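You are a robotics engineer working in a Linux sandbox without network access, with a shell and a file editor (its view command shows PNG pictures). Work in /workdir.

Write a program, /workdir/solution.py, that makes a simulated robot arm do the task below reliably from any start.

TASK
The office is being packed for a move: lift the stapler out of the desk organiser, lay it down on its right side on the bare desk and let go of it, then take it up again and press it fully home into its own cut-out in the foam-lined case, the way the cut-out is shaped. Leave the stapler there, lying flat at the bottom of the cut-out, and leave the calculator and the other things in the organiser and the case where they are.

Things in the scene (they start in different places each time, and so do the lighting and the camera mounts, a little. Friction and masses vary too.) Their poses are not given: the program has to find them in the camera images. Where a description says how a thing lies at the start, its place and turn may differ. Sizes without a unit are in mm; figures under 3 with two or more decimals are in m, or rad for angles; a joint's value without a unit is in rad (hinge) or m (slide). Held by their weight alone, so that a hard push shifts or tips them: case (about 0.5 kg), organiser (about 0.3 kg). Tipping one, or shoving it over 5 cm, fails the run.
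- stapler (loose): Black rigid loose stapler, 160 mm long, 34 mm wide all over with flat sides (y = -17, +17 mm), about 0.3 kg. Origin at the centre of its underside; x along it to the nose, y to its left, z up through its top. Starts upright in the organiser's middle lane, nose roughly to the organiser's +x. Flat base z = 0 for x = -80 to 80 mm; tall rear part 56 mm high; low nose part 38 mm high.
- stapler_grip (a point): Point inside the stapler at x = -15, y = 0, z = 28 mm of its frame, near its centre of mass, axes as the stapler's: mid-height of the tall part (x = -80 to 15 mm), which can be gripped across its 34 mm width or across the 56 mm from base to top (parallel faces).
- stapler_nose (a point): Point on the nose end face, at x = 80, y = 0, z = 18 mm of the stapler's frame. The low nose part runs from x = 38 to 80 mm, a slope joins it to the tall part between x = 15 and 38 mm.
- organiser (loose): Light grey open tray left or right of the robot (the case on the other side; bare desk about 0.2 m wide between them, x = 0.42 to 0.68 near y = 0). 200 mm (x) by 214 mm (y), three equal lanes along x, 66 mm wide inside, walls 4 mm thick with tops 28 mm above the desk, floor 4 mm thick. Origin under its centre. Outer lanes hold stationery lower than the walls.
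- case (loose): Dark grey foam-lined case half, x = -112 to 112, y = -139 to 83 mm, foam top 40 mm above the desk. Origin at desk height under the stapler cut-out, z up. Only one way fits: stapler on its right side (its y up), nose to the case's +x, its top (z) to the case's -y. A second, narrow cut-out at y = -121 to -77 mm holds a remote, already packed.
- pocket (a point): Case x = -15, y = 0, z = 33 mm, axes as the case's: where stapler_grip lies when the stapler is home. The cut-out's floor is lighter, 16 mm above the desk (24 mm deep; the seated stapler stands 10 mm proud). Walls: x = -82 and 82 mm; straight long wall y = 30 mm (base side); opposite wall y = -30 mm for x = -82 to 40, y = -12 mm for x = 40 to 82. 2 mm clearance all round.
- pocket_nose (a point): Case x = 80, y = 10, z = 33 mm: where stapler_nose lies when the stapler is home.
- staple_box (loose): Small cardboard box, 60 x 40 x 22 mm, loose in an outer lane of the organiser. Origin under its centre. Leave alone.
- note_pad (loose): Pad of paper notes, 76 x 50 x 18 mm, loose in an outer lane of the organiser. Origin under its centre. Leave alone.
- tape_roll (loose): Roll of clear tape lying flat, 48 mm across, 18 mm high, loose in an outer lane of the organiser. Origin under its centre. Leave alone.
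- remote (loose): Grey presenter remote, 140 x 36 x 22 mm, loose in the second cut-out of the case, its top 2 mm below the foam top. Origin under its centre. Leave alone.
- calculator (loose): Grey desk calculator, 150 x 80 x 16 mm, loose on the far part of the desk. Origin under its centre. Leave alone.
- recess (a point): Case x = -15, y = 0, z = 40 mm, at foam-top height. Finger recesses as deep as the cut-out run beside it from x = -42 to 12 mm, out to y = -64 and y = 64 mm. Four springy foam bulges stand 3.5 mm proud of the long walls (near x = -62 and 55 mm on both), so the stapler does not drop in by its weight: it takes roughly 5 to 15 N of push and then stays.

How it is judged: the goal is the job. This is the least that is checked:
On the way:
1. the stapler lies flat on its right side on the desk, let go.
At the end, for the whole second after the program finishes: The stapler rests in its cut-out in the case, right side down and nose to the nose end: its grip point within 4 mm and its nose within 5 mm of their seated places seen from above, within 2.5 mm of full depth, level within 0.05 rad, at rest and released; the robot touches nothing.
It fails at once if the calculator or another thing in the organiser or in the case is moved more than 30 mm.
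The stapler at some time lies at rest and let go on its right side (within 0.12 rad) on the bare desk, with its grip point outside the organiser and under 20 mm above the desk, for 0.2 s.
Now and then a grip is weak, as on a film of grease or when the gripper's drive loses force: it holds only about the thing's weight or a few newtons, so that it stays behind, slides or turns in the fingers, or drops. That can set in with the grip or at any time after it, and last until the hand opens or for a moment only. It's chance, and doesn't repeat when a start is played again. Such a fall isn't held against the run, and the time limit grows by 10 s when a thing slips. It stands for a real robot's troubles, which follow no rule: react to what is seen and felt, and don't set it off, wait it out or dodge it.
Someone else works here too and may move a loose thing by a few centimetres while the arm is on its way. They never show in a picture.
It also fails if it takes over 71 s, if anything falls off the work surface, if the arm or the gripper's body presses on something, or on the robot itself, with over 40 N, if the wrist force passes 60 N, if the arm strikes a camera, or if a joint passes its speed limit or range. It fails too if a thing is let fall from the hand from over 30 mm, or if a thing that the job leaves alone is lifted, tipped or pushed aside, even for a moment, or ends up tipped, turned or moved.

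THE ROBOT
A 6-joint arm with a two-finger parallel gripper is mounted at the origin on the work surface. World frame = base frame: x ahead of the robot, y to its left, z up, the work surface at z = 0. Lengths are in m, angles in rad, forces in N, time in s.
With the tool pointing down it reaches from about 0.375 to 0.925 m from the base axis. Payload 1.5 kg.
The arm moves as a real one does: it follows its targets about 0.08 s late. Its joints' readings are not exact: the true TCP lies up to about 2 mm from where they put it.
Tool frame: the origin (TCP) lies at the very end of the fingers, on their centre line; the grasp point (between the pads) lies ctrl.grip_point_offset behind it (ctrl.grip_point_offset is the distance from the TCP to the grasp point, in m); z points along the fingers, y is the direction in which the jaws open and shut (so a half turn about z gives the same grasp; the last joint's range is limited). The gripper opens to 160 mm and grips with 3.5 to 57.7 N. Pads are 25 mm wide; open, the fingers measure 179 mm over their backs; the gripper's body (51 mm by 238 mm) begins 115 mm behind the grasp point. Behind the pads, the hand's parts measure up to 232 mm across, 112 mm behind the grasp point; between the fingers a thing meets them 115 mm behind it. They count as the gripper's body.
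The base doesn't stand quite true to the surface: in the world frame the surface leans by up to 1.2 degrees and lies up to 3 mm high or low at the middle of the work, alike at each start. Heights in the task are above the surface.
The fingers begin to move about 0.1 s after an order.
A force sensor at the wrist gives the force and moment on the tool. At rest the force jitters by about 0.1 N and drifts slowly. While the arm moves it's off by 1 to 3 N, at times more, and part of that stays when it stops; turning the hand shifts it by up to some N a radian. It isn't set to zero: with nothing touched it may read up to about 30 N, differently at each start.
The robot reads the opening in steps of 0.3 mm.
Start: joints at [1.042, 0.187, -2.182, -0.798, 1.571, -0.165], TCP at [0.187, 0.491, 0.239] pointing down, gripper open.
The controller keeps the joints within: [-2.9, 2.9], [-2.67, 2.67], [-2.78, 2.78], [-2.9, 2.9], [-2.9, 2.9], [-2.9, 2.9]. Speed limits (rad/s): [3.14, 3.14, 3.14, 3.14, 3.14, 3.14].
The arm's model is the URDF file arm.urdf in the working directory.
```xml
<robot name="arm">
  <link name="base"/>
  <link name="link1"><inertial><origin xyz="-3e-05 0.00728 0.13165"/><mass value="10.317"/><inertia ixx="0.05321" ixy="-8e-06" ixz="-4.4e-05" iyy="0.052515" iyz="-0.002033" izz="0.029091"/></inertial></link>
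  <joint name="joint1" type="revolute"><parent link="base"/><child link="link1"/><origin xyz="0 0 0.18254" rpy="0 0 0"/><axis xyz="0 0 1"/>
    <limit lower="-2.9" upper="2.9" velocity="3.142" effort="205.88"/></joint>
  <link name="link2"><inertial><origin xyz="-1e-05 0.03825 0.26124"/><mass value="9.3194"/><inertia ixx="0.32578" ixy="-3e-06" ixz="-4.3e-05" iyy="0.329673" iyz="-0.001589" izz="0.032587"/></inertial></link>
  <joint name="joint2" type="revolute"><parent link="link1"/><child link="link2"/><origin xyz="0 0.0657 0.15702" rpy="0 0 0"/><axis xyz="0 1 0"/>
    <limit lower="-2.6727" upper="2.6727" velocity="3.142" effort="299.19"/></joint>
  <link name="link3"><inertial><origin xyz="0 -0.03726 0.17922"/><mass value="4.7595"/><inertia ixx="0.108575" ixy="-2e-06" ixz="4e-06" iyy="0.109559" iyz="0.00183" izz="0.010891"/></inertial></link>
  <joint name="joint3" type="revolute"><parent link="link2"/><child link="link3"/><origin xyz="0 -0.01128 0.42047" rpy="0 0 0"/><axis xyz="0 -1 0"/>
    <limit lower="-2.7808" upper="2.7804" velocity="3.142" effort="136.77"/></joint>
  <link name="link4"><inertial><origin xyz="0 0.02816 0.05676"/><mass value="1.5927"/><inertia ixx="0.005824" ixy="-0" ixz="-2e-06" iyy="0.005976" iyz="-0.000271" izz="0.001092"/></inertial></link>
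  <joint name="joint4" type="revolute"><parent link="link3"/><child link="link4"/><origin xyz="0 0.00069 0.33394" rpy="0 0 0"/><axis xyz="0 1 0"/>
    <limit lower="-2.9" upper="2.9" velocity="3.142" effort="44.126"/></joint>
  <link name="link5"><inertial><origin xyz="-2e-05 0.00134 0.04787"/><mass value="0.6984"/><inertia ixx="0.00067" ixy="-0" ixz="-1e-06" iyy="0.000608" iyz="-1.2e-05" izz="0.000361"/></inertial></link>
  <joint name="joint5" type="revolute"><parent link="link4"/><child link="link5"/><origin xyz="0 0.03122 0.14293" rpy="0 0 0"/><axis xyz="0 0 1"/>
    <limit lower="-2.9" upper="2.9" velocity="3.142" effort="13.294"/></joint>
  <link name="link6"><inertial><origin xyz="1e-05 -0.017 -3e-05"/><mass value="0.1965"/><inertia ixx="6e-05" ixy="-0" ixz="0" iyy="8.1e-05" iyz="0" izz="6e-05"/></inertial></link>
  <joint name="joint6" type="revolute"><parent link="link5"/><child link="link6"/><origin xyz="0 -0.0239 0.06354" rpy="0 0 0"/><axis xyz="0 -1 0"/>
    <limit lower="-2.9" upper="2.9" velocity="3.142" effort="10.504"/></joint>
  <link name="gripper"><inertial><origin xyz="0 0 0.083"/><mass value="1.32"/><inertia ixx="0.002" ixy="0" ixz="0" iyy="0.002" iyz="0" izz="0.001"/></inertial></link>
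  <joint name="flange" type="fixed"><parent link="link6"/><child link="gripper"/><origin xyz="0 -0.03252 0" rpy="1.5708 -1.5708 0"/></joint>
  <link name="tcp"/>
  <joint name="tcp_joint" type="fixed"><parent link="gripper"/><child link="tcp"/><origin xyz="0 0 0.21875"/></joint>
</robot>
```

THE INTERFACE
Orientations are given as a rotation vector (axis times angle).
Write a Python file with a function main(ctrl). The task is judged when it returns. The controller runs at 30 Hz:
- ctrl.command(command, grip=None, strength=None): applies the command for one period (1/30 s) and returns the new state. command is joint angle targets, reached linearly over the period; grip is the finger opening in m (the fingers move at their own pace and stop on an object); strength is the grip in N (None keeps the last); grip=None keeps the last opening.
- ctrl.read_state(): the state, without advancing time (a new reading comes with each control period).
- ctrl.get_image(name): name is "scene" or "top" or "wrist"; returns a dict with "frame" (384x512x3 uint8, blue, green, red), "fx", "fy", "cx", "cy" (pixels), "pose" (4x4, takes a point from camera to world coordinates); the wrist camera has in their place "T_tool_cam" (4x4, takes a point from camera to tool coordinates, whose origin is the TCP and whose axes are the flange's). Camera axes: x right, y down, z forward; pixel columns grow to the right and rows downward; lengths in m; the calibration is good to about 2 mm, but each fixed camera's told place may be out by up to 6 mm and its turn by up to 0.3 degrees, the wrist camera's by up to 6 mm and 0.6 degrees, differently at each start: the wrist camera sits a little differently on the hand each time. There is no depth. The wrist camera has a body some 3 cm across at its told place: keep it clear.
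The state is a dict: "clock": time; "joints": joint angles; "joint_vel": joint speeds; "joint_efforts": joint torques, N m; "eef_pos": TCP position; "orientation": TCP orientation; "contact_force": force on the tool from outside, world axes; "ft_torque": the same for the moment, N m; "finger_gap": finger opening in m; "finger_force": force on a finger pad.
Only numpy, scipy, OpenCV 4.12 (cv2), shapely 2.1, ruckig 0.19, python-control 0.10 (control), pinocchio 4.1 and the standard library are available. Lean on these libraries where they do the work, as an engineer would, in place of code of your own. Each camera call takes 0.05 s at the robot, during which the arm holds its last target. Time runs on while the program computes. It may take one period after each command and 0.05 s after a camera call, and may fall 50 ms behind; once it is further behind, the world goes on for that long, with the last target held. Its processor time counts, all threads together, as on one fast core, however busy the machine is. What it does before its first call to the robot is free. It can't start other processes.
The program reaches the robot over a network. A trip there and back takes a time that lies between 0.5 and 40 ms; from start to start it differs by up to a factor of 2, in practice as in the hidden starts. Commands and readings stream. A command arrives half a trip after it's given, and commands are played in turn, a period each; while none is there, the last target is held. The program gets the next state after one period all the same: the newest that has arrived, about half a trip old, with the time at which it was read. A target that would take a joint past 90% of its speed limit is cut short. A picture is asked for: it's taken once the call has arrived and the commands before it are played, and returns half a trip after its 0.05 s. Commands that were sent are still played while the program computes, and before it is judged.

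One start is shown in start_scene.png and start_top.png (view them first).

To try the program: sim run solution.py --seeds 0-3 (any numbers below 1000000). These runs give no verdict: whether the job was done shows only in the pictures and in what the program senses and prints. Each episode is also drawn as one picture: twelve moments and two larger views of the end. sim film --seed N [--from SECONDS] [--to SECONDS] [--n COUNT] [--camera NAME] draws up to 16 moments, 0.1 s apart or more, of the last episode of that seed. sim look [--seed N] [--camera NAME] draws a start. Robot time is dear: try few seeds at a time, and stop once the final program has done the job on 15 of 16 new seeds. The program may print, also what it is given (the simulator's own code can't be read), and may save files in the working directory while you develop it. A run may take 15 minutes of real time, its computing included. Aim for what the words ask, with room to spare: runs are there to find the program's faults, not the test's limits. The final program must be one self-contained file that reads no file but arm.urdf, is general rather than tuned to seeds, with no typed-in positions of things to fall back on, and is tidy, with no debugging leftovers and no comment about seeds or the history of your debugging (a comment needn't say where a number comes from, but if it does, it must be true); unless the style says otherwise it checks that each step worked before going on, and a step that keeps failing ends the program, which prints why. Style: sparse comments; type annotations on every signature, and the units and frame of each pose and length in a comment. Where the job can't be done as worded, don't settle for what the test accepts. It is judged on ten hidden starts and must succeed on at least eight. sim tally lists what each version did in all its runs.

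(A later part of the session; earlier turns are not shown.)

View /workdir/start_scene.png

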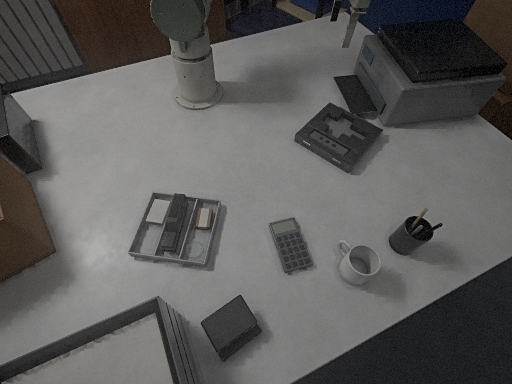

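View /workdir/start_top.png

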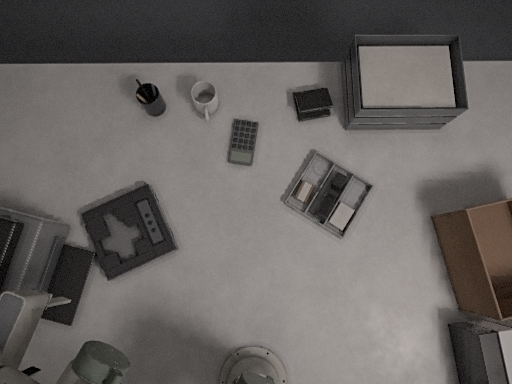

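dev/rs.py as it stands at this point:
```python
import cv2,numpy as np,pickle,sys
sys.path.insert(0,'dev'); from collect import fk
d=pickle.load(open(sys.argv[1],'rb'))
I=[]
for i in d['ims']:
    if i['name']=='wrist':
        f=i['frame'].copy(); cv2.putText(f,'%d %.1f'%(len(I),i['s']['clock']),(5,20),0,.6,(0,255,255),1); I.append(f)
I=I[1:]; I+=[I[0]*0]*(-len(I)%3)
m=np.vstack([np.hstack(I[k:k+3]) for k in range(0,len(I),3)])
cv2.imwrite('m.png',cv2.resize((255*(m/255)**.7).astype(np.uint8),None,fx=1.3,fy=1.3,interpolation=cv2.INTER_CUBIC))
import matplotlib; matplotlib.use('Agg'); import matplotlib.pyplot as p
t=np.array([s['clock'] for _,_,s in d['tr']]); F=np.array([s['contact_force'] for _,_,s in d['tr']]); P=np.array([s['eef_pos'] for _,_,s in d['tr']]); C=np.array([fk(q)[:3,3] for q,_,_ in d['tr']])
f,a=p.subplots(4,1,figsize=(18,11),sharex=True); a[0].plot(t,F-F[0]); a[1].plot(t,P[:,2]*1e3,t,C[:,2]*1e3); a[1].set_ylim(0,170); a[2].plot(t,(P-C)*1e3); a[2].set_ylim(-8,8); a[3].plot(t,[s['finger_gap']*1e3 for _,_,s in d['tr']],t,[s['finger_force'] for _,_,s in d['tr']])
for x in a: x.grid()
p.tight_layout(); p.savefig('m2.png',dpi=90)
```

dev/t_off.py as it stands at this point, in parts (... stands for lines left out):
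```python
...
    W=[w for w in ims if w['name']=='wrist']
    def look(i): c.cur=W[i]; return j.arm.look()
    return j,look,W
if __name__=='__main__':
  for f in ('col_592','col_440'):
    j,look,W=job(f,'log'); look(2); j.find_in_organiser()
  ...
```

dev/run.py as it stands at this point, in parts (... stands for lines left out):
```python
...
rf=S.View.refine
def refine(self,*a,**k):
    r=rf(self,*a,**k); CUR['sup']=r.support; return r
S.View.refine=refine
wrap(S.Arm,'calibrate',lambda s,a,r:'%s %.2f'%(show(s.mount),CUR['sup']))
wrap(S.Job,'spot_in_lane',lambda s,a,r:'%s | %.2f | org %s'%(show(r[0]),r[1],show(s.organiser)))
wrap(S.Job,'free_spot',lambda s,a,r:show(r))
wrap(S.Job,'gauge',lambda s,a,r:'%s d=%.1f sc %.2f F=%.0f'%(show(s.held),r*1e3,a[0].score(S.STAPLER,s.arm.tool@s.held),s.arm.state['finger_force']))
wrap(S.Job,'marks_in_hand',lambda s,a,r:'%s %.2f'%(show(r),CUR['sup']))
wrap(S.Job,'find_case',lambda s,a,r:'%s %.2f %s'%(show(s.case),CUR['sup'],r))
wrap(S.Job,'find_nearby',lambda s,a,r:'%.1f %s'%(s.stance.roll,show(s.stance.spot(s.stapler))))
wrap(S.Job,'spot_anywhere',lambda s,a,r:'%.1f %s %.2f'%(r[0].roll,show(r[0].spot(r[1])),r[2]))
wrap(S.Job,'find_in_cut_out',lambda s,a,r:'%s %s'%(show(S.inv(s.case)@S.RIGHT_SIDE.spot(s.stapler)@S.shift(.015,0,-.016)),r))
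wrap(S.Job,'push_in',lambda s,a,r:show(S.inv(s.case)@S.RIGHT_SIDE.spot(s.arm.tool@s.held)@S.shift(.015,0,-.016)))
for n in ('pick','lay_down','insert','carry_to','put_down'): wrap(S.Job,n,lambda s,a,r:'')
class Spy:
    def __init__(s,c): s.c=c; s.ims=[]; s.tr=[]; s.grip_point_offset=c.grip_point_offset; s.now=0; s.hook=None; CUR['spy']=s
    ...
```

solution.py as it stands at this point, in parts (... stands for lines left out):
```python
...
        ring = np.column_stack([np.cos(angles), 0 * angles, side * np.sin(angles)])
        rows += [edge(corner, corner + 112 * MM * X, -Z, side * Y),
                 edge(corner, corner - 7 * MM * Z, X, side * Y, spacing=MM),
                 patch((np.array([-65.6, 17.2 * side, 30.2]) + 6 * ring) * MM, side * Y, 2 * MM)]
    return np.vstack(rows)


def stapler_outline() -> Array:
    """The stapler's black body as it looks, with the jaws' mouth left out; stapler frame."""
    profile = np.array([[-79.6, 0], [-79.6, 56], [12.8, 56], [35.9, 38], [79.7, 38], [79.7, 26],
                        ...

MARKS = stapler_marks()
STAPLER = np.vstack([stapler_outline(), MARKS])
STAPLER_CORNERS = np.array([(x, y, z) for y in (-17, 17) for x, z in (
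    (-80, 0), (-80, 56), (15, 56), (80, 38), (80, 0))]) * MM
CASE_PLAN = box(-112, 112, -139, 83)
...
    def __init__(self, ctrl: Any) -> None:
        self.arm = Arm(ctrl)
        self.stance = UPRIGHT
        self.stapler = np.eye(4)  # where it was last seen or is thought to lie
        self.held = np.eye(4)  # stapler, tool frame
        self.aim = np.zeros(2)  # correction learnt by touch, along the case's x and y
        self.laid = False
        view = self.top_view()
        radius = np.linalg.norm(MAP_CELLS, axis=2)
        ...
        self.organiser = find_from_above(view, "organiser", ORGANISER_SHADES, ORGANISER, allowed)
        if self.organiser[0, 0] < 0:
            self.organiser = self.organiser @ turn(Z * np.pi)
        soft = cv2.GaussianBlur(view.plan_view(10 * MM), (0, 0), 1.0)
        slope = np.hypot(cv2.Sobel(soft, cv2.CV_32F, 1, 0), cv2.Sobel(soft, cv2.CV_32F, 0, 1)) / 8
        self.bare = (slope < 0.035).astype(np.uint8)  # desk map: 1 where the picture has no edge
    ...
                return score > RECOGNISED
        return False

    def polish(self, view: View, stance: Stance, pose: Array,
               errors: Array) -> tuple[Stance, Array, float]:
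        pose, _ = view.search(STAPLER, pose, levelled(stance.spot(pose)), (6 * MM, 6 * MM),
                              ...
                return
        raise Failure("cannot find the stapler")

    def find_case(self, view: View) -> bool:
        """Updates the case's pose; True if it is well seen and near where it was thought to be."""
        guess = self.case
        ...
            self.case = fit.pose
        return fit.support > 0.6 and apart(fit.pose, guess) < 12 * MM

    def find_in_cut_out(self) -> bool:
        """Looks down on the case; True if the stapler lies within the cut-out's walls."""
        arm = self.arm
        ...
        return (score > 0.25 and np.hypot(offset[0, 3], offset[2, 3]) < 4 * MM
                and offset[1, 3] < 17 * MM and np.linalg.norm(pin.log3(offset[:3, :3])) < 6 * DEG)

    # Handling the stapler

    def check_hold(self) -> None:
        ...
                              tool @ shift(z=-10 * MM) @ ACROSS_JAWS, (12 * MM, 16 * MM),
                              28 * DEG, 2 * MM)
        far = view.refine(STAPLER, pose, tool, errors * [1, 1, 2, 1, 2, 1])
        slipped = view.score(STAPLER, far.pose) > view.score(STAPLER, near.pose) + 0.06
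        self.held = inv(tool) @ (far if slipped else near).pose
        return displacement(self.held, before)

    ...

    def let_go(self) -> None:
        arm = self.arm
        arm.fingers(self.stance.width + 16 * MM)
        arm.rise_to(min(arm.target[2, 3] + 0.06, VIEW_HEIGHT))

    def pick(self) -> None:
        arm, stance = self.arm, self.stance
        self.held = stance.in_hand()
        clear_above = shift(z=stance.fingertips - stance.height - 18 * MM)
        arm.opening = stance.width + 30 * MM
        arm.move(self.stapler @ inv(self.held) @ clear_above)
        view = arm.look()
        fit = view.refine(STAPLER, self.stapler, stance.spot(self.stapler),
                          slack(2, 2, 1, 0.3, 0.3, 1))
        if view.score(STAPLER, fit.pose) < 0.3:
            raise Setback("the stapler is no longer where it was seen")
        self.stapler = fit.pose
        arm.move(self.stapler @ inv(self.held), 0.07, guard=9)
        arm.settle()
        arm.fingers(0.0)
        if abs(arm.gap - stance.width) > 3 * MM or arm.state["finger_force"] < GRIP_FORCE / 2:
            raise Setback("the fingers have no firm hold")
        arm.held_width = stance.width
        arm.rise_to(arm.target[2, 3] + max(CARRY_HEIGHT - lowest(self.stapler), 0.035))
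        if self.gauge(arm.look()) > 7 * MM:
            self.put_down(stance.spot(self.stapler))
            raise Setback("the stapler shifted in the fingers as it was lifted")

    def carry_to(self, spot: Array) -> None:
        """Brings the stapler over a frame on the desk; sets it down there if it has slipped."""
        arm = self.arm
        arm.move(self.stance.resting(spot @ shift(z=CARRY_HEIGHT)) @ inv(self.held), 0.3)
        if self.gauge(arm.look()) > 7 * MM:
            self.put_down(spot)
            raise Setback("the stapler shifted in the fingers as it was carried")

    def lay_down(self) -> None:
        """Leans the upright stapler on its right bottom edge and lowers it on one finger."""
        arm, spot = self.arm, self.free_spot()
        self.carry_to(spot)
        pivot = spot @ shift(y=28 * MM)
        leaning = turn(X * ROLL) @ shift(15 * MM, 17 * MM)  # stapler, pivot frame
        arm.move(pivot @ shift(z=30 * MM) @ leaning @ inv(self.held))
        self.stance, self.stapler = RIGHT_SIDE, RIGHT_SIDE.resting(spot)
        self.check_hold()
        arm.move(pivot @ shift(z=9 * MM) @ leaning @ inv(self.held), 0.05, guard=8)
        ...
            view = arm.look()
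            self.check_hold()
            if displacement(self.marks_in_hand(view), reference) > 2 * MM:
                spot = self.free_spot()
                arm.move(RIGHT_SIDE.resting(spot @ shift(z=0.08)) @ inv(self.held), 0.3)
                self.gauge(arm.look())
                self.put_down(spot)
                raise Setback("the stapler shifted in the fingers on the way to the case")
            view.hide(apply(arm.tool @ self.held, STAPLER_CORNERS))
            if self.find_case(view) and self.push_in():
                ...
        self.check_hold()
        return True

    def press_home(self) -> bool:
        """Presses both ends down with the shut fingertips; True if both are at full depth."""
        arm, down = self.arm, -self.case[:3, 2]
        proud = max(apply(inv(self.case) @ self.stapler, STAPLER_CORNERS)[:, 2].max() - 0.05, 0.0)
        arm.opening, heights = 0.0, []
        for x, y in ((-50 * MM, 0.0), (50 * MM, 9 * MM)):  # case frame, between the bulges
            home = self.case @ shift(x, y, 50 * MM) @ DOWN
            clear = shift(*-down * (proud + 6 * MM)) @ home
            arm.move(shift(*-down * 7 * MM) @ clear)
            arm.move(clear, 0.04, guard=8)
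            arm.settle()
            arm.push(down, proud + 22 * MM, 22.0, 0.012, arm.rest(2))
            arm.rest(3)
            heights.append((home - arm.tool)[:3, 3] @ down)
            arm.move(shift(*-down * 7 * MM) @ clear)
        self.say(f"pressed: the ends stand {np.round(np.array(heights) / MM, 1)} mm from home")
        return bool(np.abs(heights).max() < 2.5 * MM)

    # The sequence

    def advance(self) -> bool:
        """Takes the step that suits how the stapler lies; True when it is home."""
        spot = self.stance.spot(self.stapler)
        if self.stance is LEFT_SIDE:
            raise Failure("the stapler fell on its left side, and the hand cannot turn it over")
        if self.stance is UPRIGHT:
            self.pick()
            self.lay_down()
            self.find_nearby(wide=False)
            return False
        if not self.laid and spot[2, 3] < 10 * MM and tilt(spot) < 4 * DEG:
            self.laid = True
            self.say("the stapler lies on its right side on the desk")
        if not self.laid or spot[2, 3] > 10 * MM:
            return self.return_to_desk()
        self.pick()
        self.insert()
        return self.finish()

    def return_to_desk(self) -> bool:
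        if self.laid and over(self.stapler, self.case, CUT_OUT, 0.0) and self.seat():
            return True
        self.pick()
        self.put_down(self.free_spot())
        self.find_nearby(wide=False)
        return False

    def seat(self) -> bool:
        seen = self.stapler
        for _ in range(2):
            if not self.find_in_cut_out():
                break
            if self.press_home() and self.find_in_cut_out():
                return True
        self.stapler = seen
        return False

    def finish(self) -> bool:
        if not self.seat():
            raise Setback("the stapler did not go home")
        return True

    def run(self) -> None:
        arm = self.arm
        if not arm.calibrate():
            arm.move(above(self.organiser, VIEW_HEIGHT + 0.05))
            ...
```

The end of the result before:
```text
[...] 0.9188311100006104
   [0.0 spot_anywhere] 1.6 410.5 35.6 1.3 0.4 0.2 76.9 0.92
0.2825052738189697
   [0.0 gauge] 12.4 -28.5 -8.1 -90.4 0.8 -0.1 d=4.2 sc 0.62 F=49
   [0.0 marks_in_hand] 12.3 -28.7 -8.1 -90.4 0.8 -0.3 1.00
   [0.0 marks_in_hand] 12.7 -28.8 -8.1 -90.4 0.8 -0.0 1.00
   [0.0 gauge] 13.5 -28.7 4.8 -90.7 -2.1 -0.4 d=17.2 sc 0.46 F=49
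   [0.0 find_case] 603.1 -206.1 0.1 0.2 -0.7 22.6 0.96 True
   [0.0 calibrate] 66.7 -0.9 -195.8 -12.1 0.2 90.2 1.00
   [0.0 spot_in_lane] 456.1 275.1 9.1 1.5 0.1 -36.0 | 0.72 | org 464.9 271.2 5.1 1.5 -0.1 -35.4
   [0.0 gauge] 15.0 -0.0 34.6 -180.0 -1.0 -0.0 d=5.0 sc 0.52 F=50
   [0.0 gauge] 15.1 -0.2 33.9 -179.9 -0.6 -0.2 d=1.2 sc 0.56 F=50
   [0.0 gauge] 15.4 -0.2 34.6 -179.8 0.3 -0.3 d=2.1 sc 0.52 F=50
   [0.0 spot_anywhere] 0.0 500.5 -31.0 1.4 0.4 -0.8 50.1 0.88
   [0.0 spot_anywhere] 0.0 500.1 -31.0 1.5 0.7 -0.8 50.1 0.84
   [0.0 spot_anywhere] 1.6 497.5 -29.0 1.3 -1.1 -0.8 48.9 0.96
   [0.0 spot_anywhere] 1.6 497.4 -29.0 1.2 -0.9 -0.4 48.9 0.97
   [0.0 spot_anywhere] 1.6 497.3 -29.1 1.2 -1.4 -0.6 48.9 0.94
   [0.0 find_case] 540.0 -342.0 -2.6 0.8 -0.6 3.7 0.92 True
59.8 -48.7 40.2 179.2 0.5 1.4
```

```bash
cd /workdir; python3 - <<'E'
s=open('solution.py').read()
s=s.replace("""        slipped = view.score(STAPLER, far.pose) > view.score(STAPLER, near.pose) + 0.06
""","""        slipped = all(view.score(model, far.pose) > view.score(model, near.pose) + 0.05
                      for model in (STAPLER, MARKS))
""")
open('solution.py','w').write(s)
E
sim run dev/run.py --seeds 1-2
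```

```text
seed 1: stopped at 71.00 s: out of time (71.0 s, 9.64 s of it while the program computed)
  peaks (forces smoothed over 0.04 s; joint_speed as a share of its limit): {'wrist_N': 30.81, 'joint_speed': 0.5}
  printed:
       [0.0 calibrate] 69.5 3.5 -197.6 -12.2 0.1 90.2 1.00
       [2.7 spot_in_lane] 606.0 254.0 9.7 0.8 0.4 -35.0 | 0.91 | org 613.1 244.7 5.6 0.8 0.2 -33.7
       [6.6 gauge] 14.7 -0.0 31.2 179.9 -0.2 0.1 d=0.6 sc 0.63 F=55
       [6.6 pick] 
       [6.6 free_spot] 412.0 8.0 0.0 0.0 0.0 90.0
       [9.7 gauge] 14.6 -0.0 30.6 179.9 -0.4 0.0 d=0.8 sc 0.61 F=55
       [9.7 carry_to] 
       [16.5 lay_down] 
       [18.3 find_nearby] 1.6 409.0 9.0 1.2 -0.1 0.1 89.9
     18.4 s: the stapler lies on its right side on the desk
       [22.3 gauge] 15.1 -28.2 -10.5 -90.2 0.3 0.0 d=1.0 sc 0.62 F=55
       [22.3 pick] 
       [22.5 marks_in_hand] 14.9 -28.3 -10.5 -90.2 0.3 -0.0 1.00
       [24.9 marks_in_hand] 15.3 -28.2 -10.5 -90.2 0.3 0.1 1.00
       [24.9 find_case] 603.1 -206.0 0.1 0.2 -0.8 22.6 0.95 True
       [29.1 push_in] 1.6 -0.7 0.7 -0.3 -0.7 0.1
       [30.2 insert] 
       [31.2 find_case] 603.2 -205.8 -0.2 0.6 -0.8 22.6 0.94 True
       [31.2 find_in_cut_out] 6.9 -7.9 -1.1 -1.2 -2.2 -0.4 False
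     31.2 s: the stapler did not go home
       [33.1 spot_anywhere] 1.6 596.9 -219.2 27.0 -15.5 -2.1 22.7 0.51
       [33.1 find_nearby] 1.6 596.9 -219.2 27.0 -15.5 -2.1 22.7
       [35.4 find_case] 603.4 -206.0 0.1 0.5 -0.9 22.7 0.94 True
       [35.4 find_in_cut_out] 1.8 -7.5 10.5 0.1 2.8 -0.3 False
     37.0 s: the stapler is no longer where it was seen
       [39.4 spot_anywhere] 1.6 597.5 -221.4 27.6 -18.8 0.2 22.6 0.60
       [39.4 find_nearby] 1.6 597.5 -221.4 27.6 -18.8 0.2 22.6
       [41.5 find_case] 603.6 -206.3 0.3 0.4 -0.9 22.7 0.94 True
       [41.5 find_in_cut_out] 5.6 1.0 22.3 0.7 -2.7 -0.5 False
     43.1 s: the stapler is no longer where it was seen
       [45.5 spot_anywhere] 1.6 598.2 -221.4 28.4 -19.5 -1.9 22.3 0.60
       [45.5 find_nearby] 1.6 598.2 -221.4 28.4 -19.5 -1.9 22.3
       [47.6 find_case] 603.7 -206.3 0.5 0.6 -0.9 22.6 0.94 True
       [47.6 find_in_cut_out] 3.5 -7.9 3.4 -1.1 0.6 -0.2 False
     49.2 s: the stapler is no longer where it was seen
       [51.9 spot_anywhere] 1.6 598.0 -221.6 29.8 -19.6 -1.0 22.3 0.58
       [51.9 find_nearby] 1.6 598.0 -221.6 29.8 -19.6 -1.0 22.3
       [54.0 find_case] 603.6 -206.3 0.3 0.5 -0.9 22.6 0.94 True
       [54.0 find_in_cut_out] 3.8 -7.9 6.8 -0.7 -0.1 -0.3 False
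     55.6 s: the stapler is no longer where it was seen
       [58.2 spot_anywhere] 1.6 598.1 -221.8 29.6 -20.0 -1.0 22.3 0.59
       [58.2 find_nearby] 1.6 598.1 -221.8 29.6 -20.0 -1.0 22.3
       [60.4 find_case] 603.7 -206.3 0.5 0.6 -0.9 22.6 0.94 True
       [60.4 find_in_cut_out] 5.7 1.9 18.6 1.1 -2.5 -0.6 False
     62.0 s: the stapler is no longer where it was seen
       [64.6 spot_anywhere] 1.6 597.7 -221.6 28.4 -19.5 0.5 22.5 0.59
       [64.6 find_nearby] 1.6 597.7 -221.6 28.4 -19.5 0.5 22.5
       [66.6 find_case] 603.6 -206.3 0.3 0.5 -0.9 22.6 0.94 True
       [66.6 find_in_cut_out] 3.8 -7.7 3.4 -0.7 0.5 -0.2 False
     68.2 s: the stapler is no longer where it was seen
       [70.7 spot_anywhere] 1.6 598.1 -221.3 28.2 -19.2 -1.8 22.3 0.58
       [70.7 find_nearby] 1.6 598.1 -221.3 28.2 -19.2 -1.8 22.3
    stopped: too many setbacks
    data/run_8703.pkl
seed 2: ran (50.2 s, 5.41 s of it while the program computed)
  peaks (forces smoothed over 0.04 s; joint_speed as a share of its limit): {'wrist_N': 29.84, 'joint_speed': 0.51}
  printed:
       [0.0 calibrate] 71.2 -1.7 -199.5 -12.1 -0.1 89.8 0.96
       [3.3 spot_in_lane] 579.6 -211.8 3.7 1.0 -0.1 -24.6 | 0.66 | org 575.9 -210.7 -0.4 1.0 -0.3 -23.9
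       [7.3 gauge] 14.5 -0.1 31.1 180.0 -0.4 0.0 d=0.9 sc 0.56 F=55
       [7.3 pick] 
       [7.3 free_spot] 612.0 8.0 0.0 0.0 0.0 110.0
       [9.6 gauge] 14.7 -0.3 30.7 180.0 -0.1 -0.0 d=1.0 sc 0.53 F=55
       [9.6 carry_to] 
       [16.0 lay_down] 
       [17.6 find_nearby] 1.6 609.4 8.6 2.5 -0.2 0.0 110.1
     17.7 s: the stapler lies on its right side on the desk
       [21.4 gauge] 14.9 -28.4 -8.2 -89.9 -0.2 -0.0 d=2.2 sc 0.68 F=55
       [21.4 pick] 
       [21.6 marks_in_hand] 14.9 -28.5 -8.2 -89.9 -0.2 0.1 1.00
       [24.4 marks_in_hand] 14.6 -28.2 -8.2 -89.9 -0.2 -0.2 0.95
       [24.4 find_case] 438.1 200.5 3.9 0.0 -0.1 -21.6 0.94 True
       [28.5 push_in] 1.5 -0.1 1.0 0.3 -0.7 -0.1
       [29.6 insert] 
       [30.8 find_case] 438.3 200.1 4.1 0.8 -0.3 -21.5 0.94 True
       [30.8 find_in_cut_out] 4.1 -8.1 4.6 0.4 -0.5 -2.8 False
     30.9 s: the stapler did not go home
       [32.8 spot_anywhere] 1.6 423.2 196.1 31.8 -14.5 0.5 -21.5 0.61
       [32.8 find_nearby] 1.6 423.2 196.1 31.8 -14.5 0.5 -21.5
       [35.0 find_case] 438.1 200.0 4.1 0.8 -0.4 -21.5 0.94 True
       [35.0 find_in_cut_out] 3.8 -8.3 4.4 0.2 -0.1 -2.8 False
       [38.8 gauge] 21.5 -27.6 -2.5 -89.5 28.3 1.2 d=49.6 sc 0.23 F=53
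     40.6 s: the hand met something on its way
       [43.2 spot_anywhere] 0.0 409.7 209.6 54.1 6.4 8.8 -30.0 0.55
       [43.2 find_nearby] 0.0 409.7 209.6 54.1 6.4 8.8 -30.0
     45.6 s: the stapler is no longer where it was seen
       [47.6 spot_anywhere] 0.0 416.5 208.8 35.6 25.4 -6.7 -30.4 0.45
       [47.6 find_nearby] 0.0 416.5 208.8 35.6 25.4 -6.7 -30.4
    stopped: cannot reach [0.4   0.195 0.141]
    data/run_9905.pkl
seed 1 drawn, picture: /workdir/pics/film_8_1.png
seed 2 drawn, picture: /workdir/pics/film_8_2.png
2 run
```

```bash
cd /workdir; python3 dev/rs.py data/run_9905.pkl; cp data/run_8703.pkl data/s1.pkl; cp data/run_9905.pkl data/s2.pkl; cat > dev/t_in.py <<'E'
exec(open('dev/t_off.py').read().split("if __name__")[0])
out=[]
for f,t in (('s1',31.2),('s2',30.8)):
    j,look,W=job(f); i=np.argmin([abs(w['s']['clock']-t) for w in W]); v=look(i); j.find_case(v)
    for draw in (0,1):
        im=cv2.resize(W[i]['frame'][20:330,130:400],None,fx=3,fy=3,interpolation=cv2.INTER_CUBIC); im=np.clip(300*(im/255)**.7,0,255).astype(np.uint8)
        if draw:
            for u in v.pixels(v.outline(STAPLER,j.case@SEATED)[0]): cv2.circle(im,np.round((u-[130,20]+.5)*3-.5).astype(int),1,(0,0,255),-1)
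        out.append(im)
cv2.imwrite('m3.png',np.vstack([np.hstack(out[:2]),np.hstack(out[2:])]))
E
python3 dev/t_in.py
```

View /workdir/m3.png

View /workdir/m2.png

```text
   [0.0 calibrate] 69.5 3.5 -197.6 -12.2 0.1 90.2 1.00
   [0.0 find_case] 603.2 -205.8 -0.2 0.6 -0.7 22.6 0.94 True
   [0.0 calibrate] 71.2 -1.7 -199.5 -12.1 -0.1 89.8 0.96
   [0.0 find_case] 438.3 200.1 4.1 0.8 -0.3 -21.5 0.94 True
```

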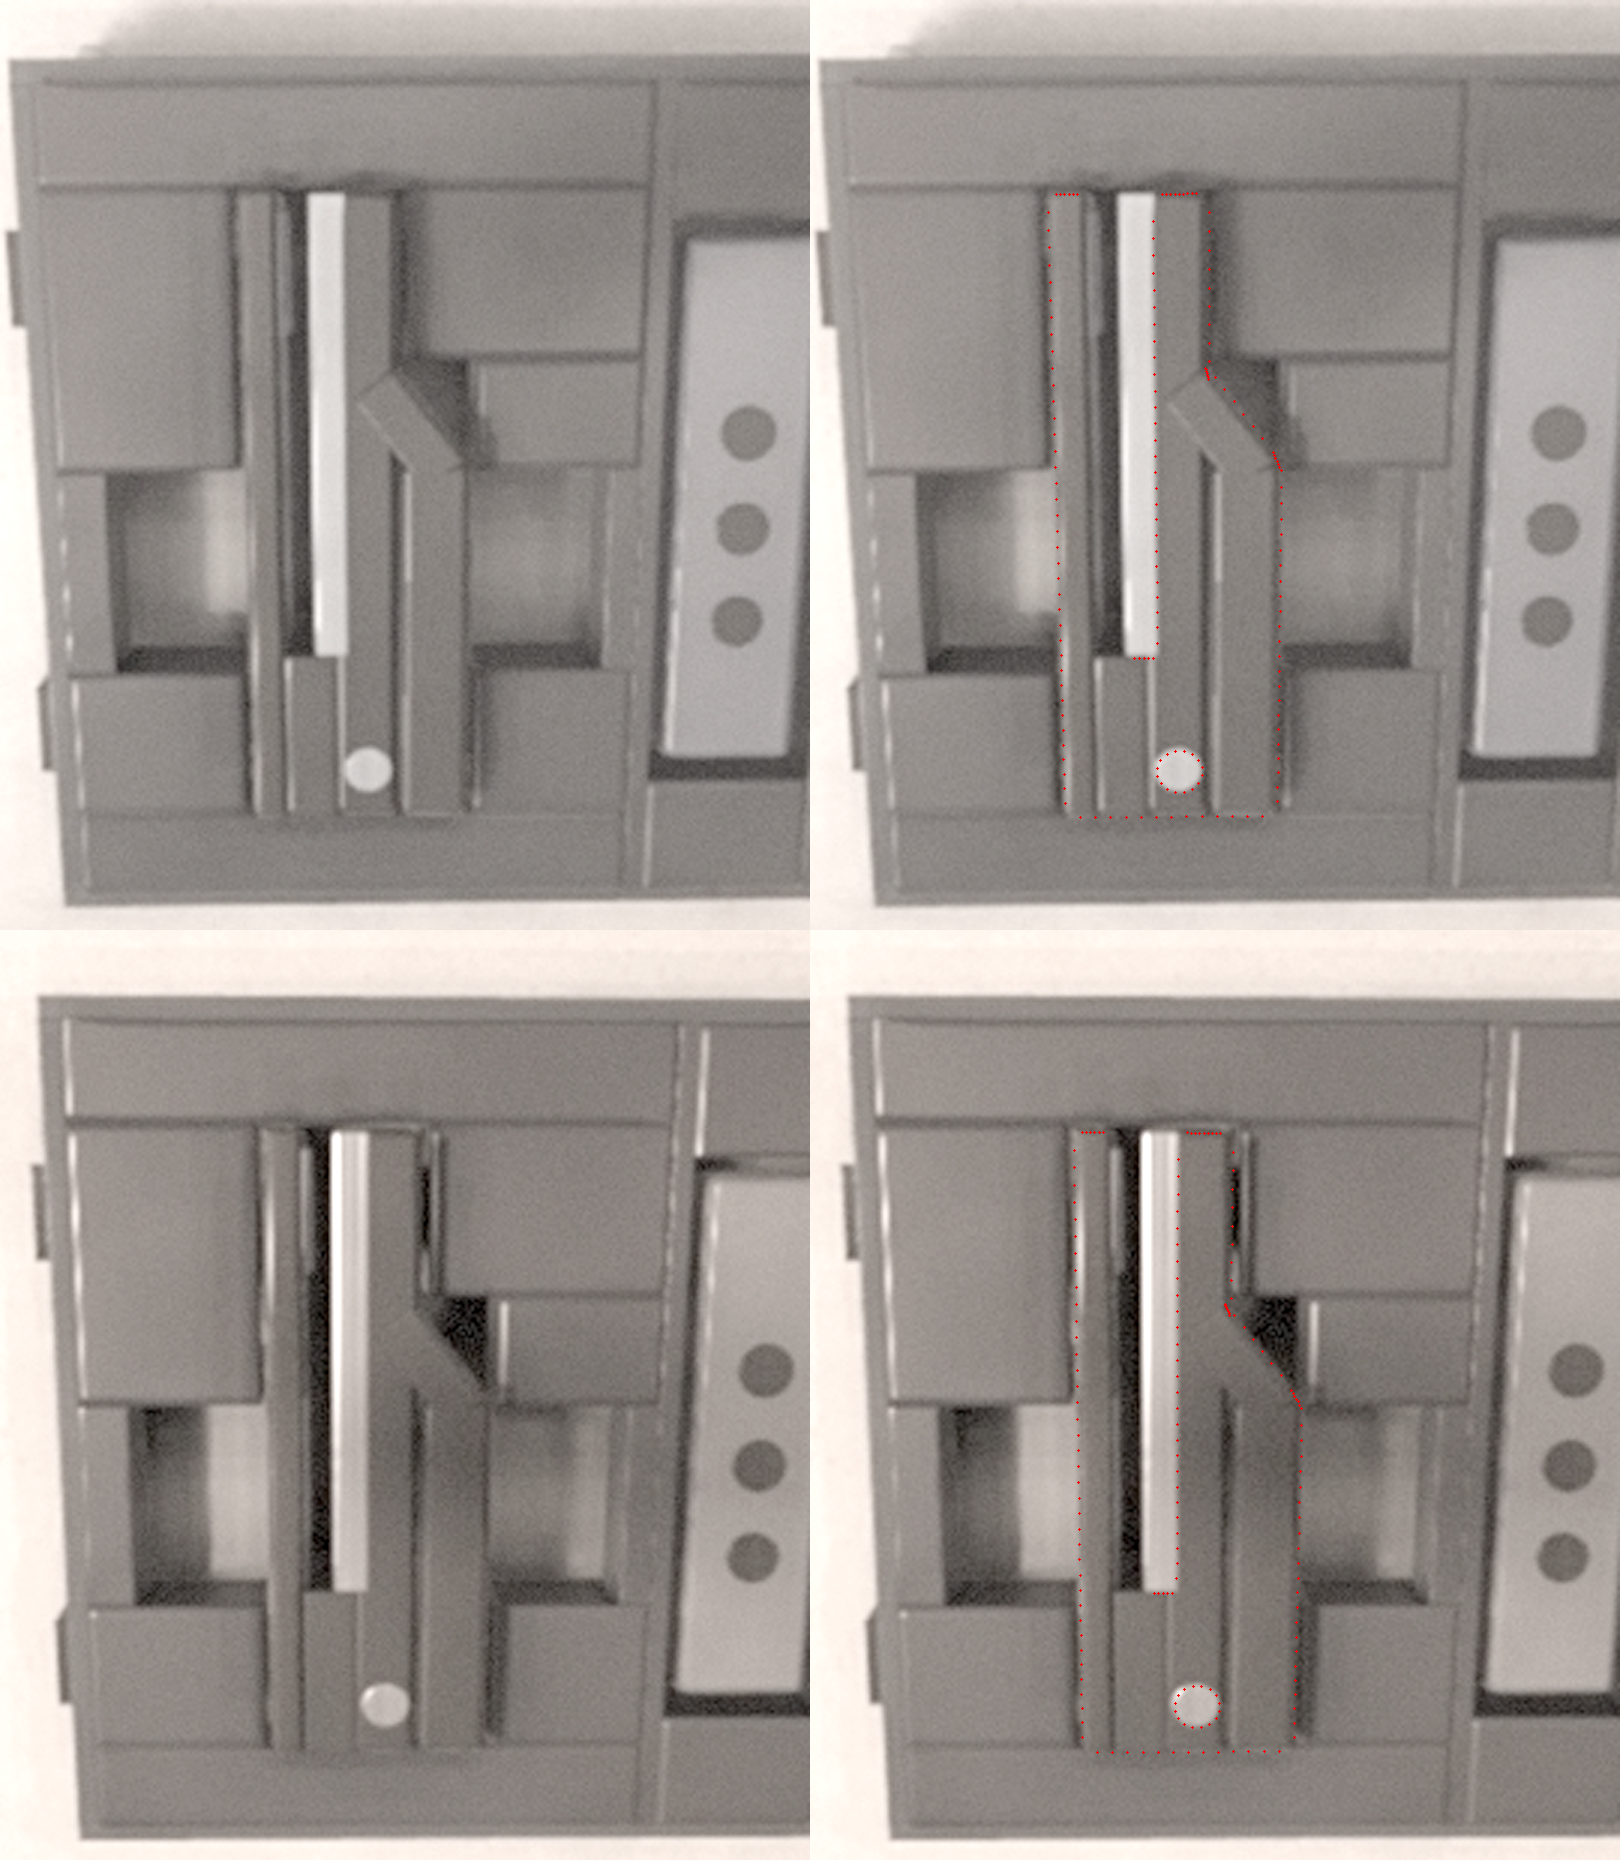

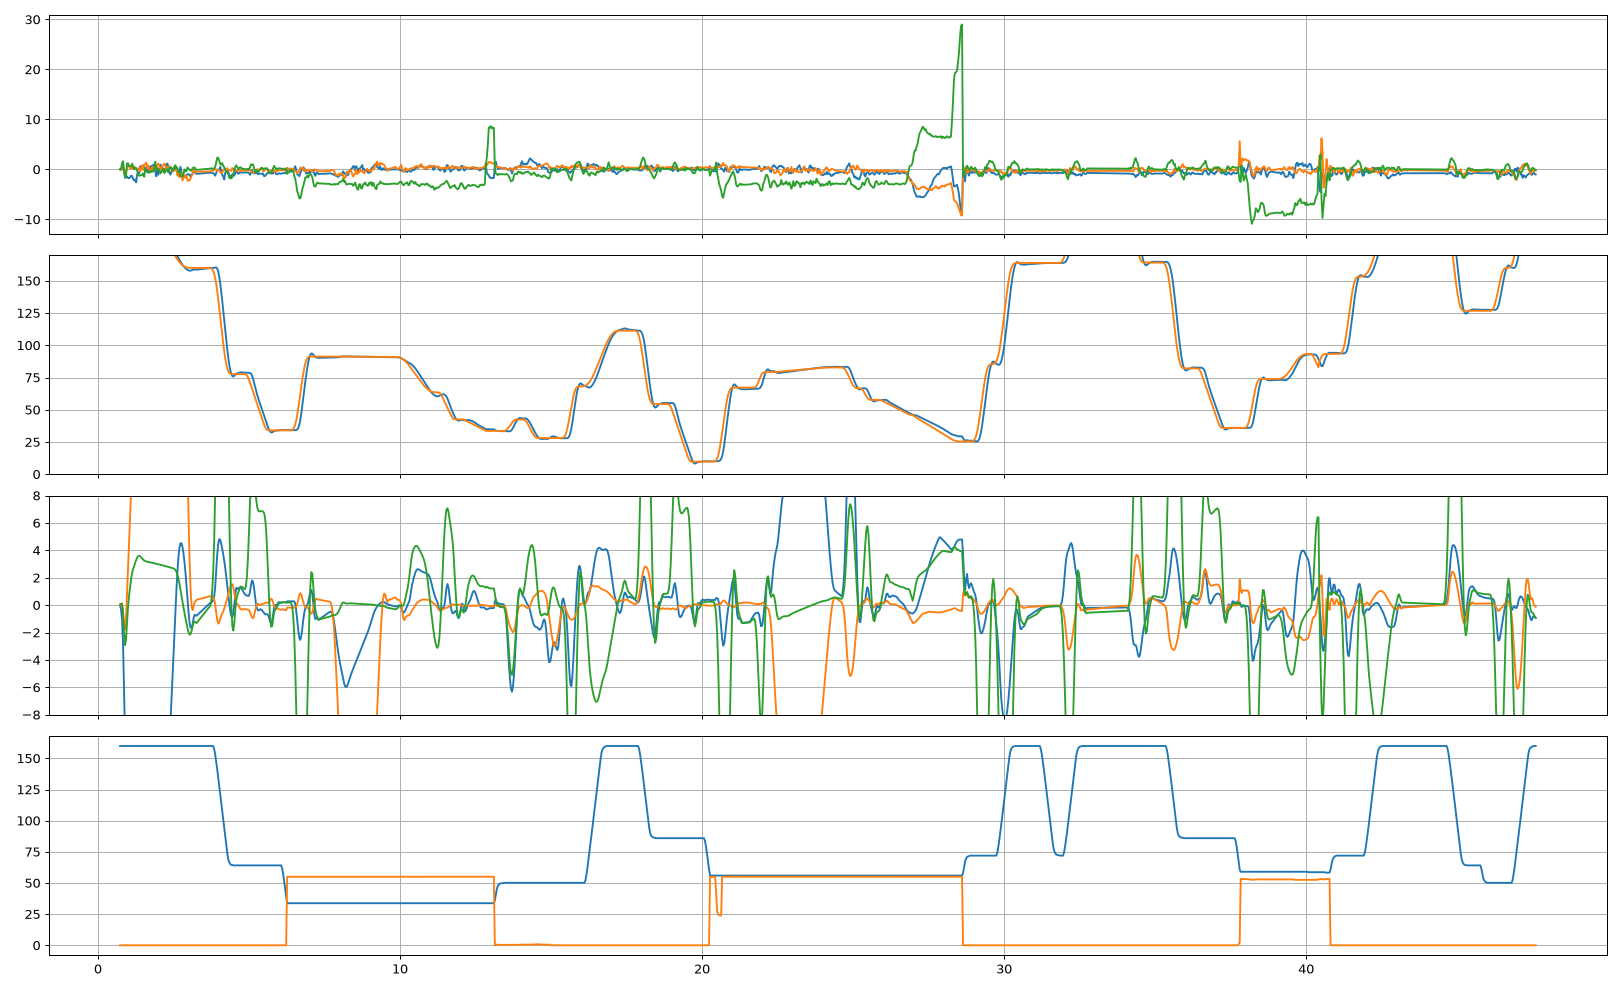

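```bash
cd /workdir; python3 - <<'E'
s=open('solution.py').read()
def rep(a,b):
    global s
    assert s.count(a)==1,(s.count(a),a); s=s.replace(a,b)
def between(a,b,new):
    global s
    i=s.index(a); j=s.index(b,i); s=s[:i]+new+s[j:]
rep('''def stapler_outline()''','''def magazine_rest() -> Array:
    """The magazine's lower edge and nose, which show only on a dark ground; stapler frame."""
    rows = []
    for side in (-1, 1):
        corner = np.array([79.6, 17 * side, 17]) * MM
        rows += [edge(corner, corner - 112 * MM * X, Z, side * Y),
                 edge(corner, corner + 7 * MM * Z, -X, side * Y, spacing=MM)]
    return np.vstack(rows)


def stapler_outline()''')
rep('''STAPLER_CORNERS =''','''STAPLER_ON_FOAM = np.vstack([MARKS, magazine_rest()])
STAPLER_CORNERS =''')
rep('''ring) * MM, side * Y, 2 * MM)]''','''ring) * MM, side * Y, 0.7 * MM)]''')
between('    def polish(','    def find_case(','''    def edges(self, stance: Stance, stapler: Array) -> Array:
        """The edge model that suits the ground the stapler lies on."""
        on_foam = stance is not UPRIGHT and over(stance.spot(stapler), self.case, CASE_PLAN, 0.0)
        return STAPLER_ON_FOAM if on_foam else STAPLER

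    def polish(self, view: View, stance: Stance, pose: Array,
               errors: Array) -> tuple[Stance, Array, float]:
        model = self.edges(stance, pose)
        pose, _ = view.search(model, pose, levelled(stance.spot(pose)), (9 * MM, 6 * MM),
                              4 * DEG, 1.5 * MM)
        pose = view.refine(model, pose, stance.spot(pose), errors).pose
        return stance, pose, view.score(model, pose)

    def spot_anywhere(self, view: View, centre: Array) -> tuple[Stance, Array, float]:
        """Tries each way the stapler can lie, on each surface near a frame on the desk."""
        grounds = [(0.0, STAPLER)]
        if over(centre, self.organiser, ORGANISER_PLAN, 0.08):
            grounds += [(WALL_TOP / 2, STAPLER), (WALL_TOP, STAPLER)]
        if over(centre, self.case, CASE_PLAN, 0.08):
            grounds += [(FOAM_TOP / 2, STAPLER), (FOAM_TOP - 5 * MM, STAPLER_ON_FOAM)]
        rough = []
        for stance, (height, model) in product((UPRIGHT, RIGHT_SIDE, LEFT_SIDE), grounds):
            spot = centre @ shift(z=height)
            model, step = (STAPLER, 5 * MM) if stance is UPRIGHT else (model, 4 * MM)
            rough.append((stance, *view.search(model, stance.resting(spot), spot, (0.09, 0.09),
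                                               45 * DEG, step)))
        rough.sort(key=lambda result: -result[-1])
        loose = slack(5, 5, 10, 4, 5, 3)
        fine = sorted((self.polish(view, stance, pose, loose) for stance, pose, _ in rough[:6]),
                      key=lambda result: -result[-1])
        if fine[0][2] > 0.8:
            return fine[0]
        leans = [turn(X * roll * DEG) @ turn(Y * pitch * DEG)
                 for roll, pitch in product((-20, 0, 20), (-12, 0, 12))]
        return best_of([fine[0]] + [
            self.polish(view, stance, stance.resting(stance.spot(pose) @ lean), loose)
            for (stance, pose, _), lean in product(fine[:2], leans)])

    def find_on_desk(self) -> bool:
        """Looks for the stapler lying as, and about where, it is thought to lie."""
        spot = levelled(self.stance.spot(self.stapler))
        self.arm.move(above(spot @ shift(10 * MM), 0.11))
        view = self.arm.look()
        pose, _ = view.search(STAPLER, self.stance.resting(spot), spot, (0.05, 0.05), 20 * DEG,
                              3.5 * MM)
        _, pose, score = self.polish(view, self.stance, pose, slack(3, 3, 3, 0.7, 0.7, 2))
        if score > 0.6:
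            self.stapler = pose
        return score > 0.6

    def find_on_case(self) -> bool:
        """Looks for the stapler on its right side in or over the cut-out."""
        for _ in range(2):
            self.arm.move(above(self.case, VIEW_HEIGHT))
            view = self.arm.look()
            if self.find_case(view):
                break
        fits = []
        for rise, pitch in ((0, 0), (10, 0), (20, 0), (14, -10), (14, 10)):  # mm, degrees
            start = self.case @ shift(15 * MM, 0, rise * MM) @ turn(Y * pitch * DEG) @ SEATED
            pose, _ = view.search(STAPLER_ON_FOAM, start, self.case, (0.04, 0.02), 10 * DEG, 2 * MM)
            fits.append(self.polish(view, RIGHT_SIDE, pose, slack(3, 3, 5, 0.5, 2, 2)))
        _, pose, score = best_of([(s, p, score - 0.02 * k) for k, (s, p, score) in enumerate(fits)])
        if score > 0.6:
            self.stance, self.stapler = RIGHT_SIDE, pose
        return score > 0.6

    def find_stapler(self) -> None:
        """Looks where it is thought to lie, then all around there."""
        self.arm.opening = FULL_OPENING
        spot = levelled(self.stance.spot(self.stapler))
        if self.stance is UPRIGHT and over(spot, self.organiser, LANES[1], 0.0):
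            found = self.find_in_organiser()
        elif over(spot, self.case, CUT_OUT, 0.0):
            found = self.find_on_case()
        else:
            found = abs(spot[2, 3]) < 10 * MM and self.find_on_desk()
        if found:
            return
        spot[2, 3] = 0.0
        for aside in (0.0, -0.08, 0.08):
            centre = spot @ shift(y=aside)
            self.arm.move(above(centre, VIEW_HEIGHT + 0.03))
            stance, pose, score = self.spot_anywhere(self.arm.look(), centre)
            if score > RECOGNISED:
                self.stance, self.stapler = stance, pose
                return
        raise Failure("cannot find the stapler")

''')
between('    def find_in_cut_out(','    # Handling the stapler','''    def in_cut_out(self) -> bool:
        """Whether the stapler lies within the cut-out's walls, where the foam may grip it."""
        spot = inv(self.case) @ RIGHT_SIDE.spot(self.stapler)
        return (self.stance is RIGHT_SIDE and apart(spot, shift(-15 * MM)) < 4 * MM
                and abs(heading(spot)) < 3 * DEG and spot[2, 3] < FOAM_TOP - 2 * MM)

    def on_desk(self) -> bool:
        spot = self.stance.spot(self.stapler)
        return (spot[2, 3] < 10 * MM and tilt(spot) < 5 * DEG
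                and not over(spot, self.organiser, ORGANISER_PLAN, 0.0))

''')
between('    def pick(','    def carry_to(','''    def pick(self) -> None:
        arm, stance = self.arm, self.stance
        self.held = stance.in_hand()
        spot = stance.spot(self.stapler)
        flat = spot[2, 3] < 15 * MM and tilt(spot) < 5 * DEG
        if not flat:  # the fingers come down square to the desk and stay above walls and foam
            ground = FOAM_TOP if over(spot, self.case, CASE_PLAN, 0.02) else WALL_TOP
            grasp = above(spot @ shift(z=stance.fingertips), 0.0)
            grasp[2, 3] = max(grasp[2, 3], ground + 6 * MM)
            self.held = inv(grasp) @ self.stapler
        arm.opening = stance.width + (30 if flat else 40) * MM
        clear_above = shift(z=stance.fingertips - stance.height - 18 * MM)
        arm.move(self.stapler @ inv(self.held) @ clear_above)
        view, model = arm.look(), self.edges(stance, self.stapler)
        fit = view.refine(model, self.stapler, spot, slack(2, 2, 1, 0.3, 0.3, 1))
        if view.score(model, fit.pose) < 0.3:
            raise Setback("the stapler is no longer where it was seen")
        self.stapler = fit.pose
        arm.move(self.stapler @ inv(self.held), 0.07 if flat else 0.04, guard=9)
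        arm.settle()
        arm.fingers(0.0)
        if abs(arm.gap - stance.width) > 2 * MM or arm.state["finger_force"] < GRIP_FORCE / 2:
            raise Setback("the fingers have no firm hold")
        arm.held_width = stance.width
        arm.rise_to(arm.target[2, 3] + max(CARRY_HEIGHT - lowest(self.stapler), 0.05))
        if not flat:
            self.held = stance.in_hand()
        elif self.gauge(arm.look()) > 7 * MM:
            self.put_down(stance.spot(self.stapler))
            raise Setback("the stapler shifted in the fingers as it was lifted")

    def return_to_desk(self) -> None:
        """Sets the stapler down on the bare desk, the way up it is held."""
        arm, spot = self.arm, self.free_spot()
        arm.move(above(spot, max(arm.target[2, 3], 0.1)), 0.3)
        self.gauge(arm.look())
        self.put_down(spot)

''')
between('    def carry_to(','    def lay_down(','')
rep('''        self.carry_to(spot)
''','''        arm.move(UPRIGHT.resting(spot @ shift(z=CARRY_HEIGHT)) @ inv(self.held), 0.3)
        if self.gauge(arm.look()) > 7 * MM:
            self.put_down(spot)
            raise Setback("the stapler shifted in the fingers as it was carried")
''')
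between('''                spot = self.free_spot()
                arm.move(RIGHT''','''                raise Setback("the stapler shifted in the fingers on the way''','''                self.return_to_desk()
''')
between('    def press_home(','def main(','''    def press_home(self) -> bool:
        """Presses both ends down with the shut fingertips; True if both are at full depth."""
        arm, down = self.arm, -self.case[:3, 2]
        top = FOAM_TOP + 10 * MM  # of the seated stapler
        proud = max(apply(inv(self.case) @ self.stapler, STAPLER_CORNERS)[:, 2].max() - top, 0.0)
        points = [(-50 * MM, 0.0), (50 * MM, 9 * MM)]  # case frame, between the bulges
        if proud > 5 * MM:
            points.insert(0, (0.0, 4 * MM))
        arm.opening, heights = 0.0, []
        for x, y in points:
            home = self.case @ shift(x, y, top) @ DOWN
            clear = shift(*-down * (proud + 12 * MM)) @ home
            arm.move(clear)
            arm.move(shift(*down * 7 * MM) @ clear, 0.04, guard=8)
            arm.settle()
            arm.push(down, proud + 20 * MM, 22.0, 0.012, arm.rest(2))
            arm.rest(3)
            heights.append((home - arm.tool)[:3, 3] @ down)
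            proud = min(proud, 3 * max(heights[-1], 0.0) + 4 * MM)
            arm.move(shift(*-down * (proud + 12 * MM)) @ home)
        ends = np.array(heights[-2:])
        self.say(f"pressed: the ends stand {(ends / MM).round(1)} mm above home")
        return bool(np.abs(ends).max() < 2 * MM)

    # The sequence

    def advance(self) -> None:
        """Takes the step that suits how the stapler lies."""
        if self.stance is LEFT_SIDE:
            raise Failure("the stapler fell on its left side, and the hand cannot turn it over")
        if self.in_cut_out():
            self.pressed = self.press_home()
            return
        in_lane = over(self.stance.spot(self.stapler), self.organiser, LANES[1], 0.0)
        on_desk = self.on_desk()
        self.pick()
        if self.stance is UPRIGHT and (on_desk or in_lane):
            self.lay_down()
        elif on_desk:
            self.say("took the stapler up from its right side on the desk")
            self.insert()
        else:
            self.return_to_desk()

    def run(self) -> None:
        arm = self.arm
        if not arm.calibrate():
            arm.move(above(self.organiser, VIEW_HEIGHT + 0.05))
            arm.settle()
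            if not arm.calibrate():
                raise Failure("cannot make out the finger pads to calibrate the wrist camera")
        for _ in range(10):
            self.find_stapler()
            if self.pressed and self.in_cut_out():
                return self.say("the stapler is home")
            try:
                self.advance()
            except Setback as setback:
                self.say(str(setback))
                self.let_go()
        raise Failure("too many setbacks")


''')
rep('''        self.stapler = np.eye(4)  # where it was last seen or is thought to lie
''','')
rep('''        soft = cv2.GaussianBlur(view.plan_view(10''','''        self.stapler = self.organiser  # where it was last seen or is thought to lie
        soft = cv2.GaussianBlur(view.plan_view(10''')
rep("self.laid = False","self.pressed = False")
rep("arm.fingers(self.stance.width + 16 * MM)","arm.fingers(max(self.stance.width + 16 * MM, arm.opening))")
open('solution.py','w').write(s)
s=open('dev/run.py').read()
s=s.replace("'find_nearby'","'find_stapler'").replace("'find_in_cut_out'","'find_on_case'").replace(",'carry_to'","")
s=s.replace("show(S.inv(s.case)@S.RIGHT_SIDE.spot(s.stapler)@S.shift(.015,0,-.016)),r))","show(S.inv(s.case)@S.RIGHT_SIDE.spot(s.stapler)@S.shift(.015,0,-.016)),(r,CUR['sc'])))")
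s=s.replace("S.View.refine=refine","""S.View.refine=refine
sc=S.View.score
def score(self,*a):
    r=sc(self,*a); CUR['sc']=(CUR.get('sc',[])+[round(r,2)])[-5:]; return r
S.View.score=score""")
open('dev/run.py','w').write(s)
E
cat > dev/t_in.py <<'E'
exec(open('dev/t_off.py').read().split("if __name__")[0])
for f,ts in (('s1',(31.2,35.4,41.5)),('s2',(30.8,35))):
  j,look,W=job(f)
  for t in ts:
    i=np.argmin([abs(w['s']['clock']-t) for w in W]); v=look(i); t=time.time(); j.find_on_case(); print(j.in_cut_out(),time.time()-t); t=time.time(); j.spot_anywhere(v,levelled(j.case)); print(time.time()-t)
E
python3 dev/t_in.py
```

```text
   [0.0 calibrate] 69.5 3.5 -197.6 -12.2 0.1 90.2 1.00
   [0.0 find_case] 603.2 -205.8 -0.2 0.6 -0.7 22.6 0.94 True
   [0.0 find_on_case] 0.2 0.4 -1.3 -0.0 -0.1 -0.1 (True, [0.99, 0.9, 0.92, 0.98, 0.86])
True 0.35329580307006836
   [0.0 spot_anywhere] 1.6 589.6 -212.4 14.3 -1.3 -0.9 22.5 0.99
1.6082885265350342
   [0.0 find_case] 603.4 -206.0 0.1 0.5 -0.9 22.7 0.94 True
   [0.0 find_on_case] 0.5 0.3 -0.9 -0.0 -0.2 -0.1 (True, [0.99, 0.91, 0.91, 0.97, 0.87])
True 0.3491363525390625
   [0.0 spot_anywhere] 1.6 590.1 -212.3 15.0 -1.1 -1.4 22.5 0.99
1.5833384990692139
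   [0.0 find_case] 603.6 -206.3 0.3 0.4 -0.8 22.7 0.94 True
   [0.0 find_on_case] 0.4 0.3 -0.9 -0.0 -0.3 -0.2 (True, [0.99, 0.9, 0.91, 0.97, 0.87])
True 0.35108041763305664
   [0.0 spot_anywhere] 1.6 590.4 -212.6 15.5 -1.2 -1.5 22.5 0.99
1.5806000232696533
   [0.0 calibrate] 71.2 -1.7 -199.5 -12.1 -0.1 89.8 0.96
   [0.0 find_case] 438.3 200.1 4.1 0.8 -0.3 -21.5 0.94 True
   [0.0 find_on_case] 0.5 0.5 -0.8 -0.1 -0.6 -0.0 (True, [0.99, 0.9, 0.91, 0.98, 0.85])
True 0.31819844245910645
   [0.0 spot_anywhere] 1.6 424.7 204.4 19.8 -1.4 -1.8 -21.6 0.99
1.4963839054107666
   [0.0 find_case] 438.1 200.0 4.1 0.8 -0.4 -21.5 0.94 True
   [0.0 find_on_case] 0.7 0.6 -0.5 -0.1 -0.6 0.0 (True, [0.99, 0.9, 0.93, 0.95, 0.84])
True 0.32259583473205566
   [0.0 spot_anywhere] 1.6 425.3 204.1 21.2 -1.3 -2.9 -21.6 0.99
1.5384132862091064
```

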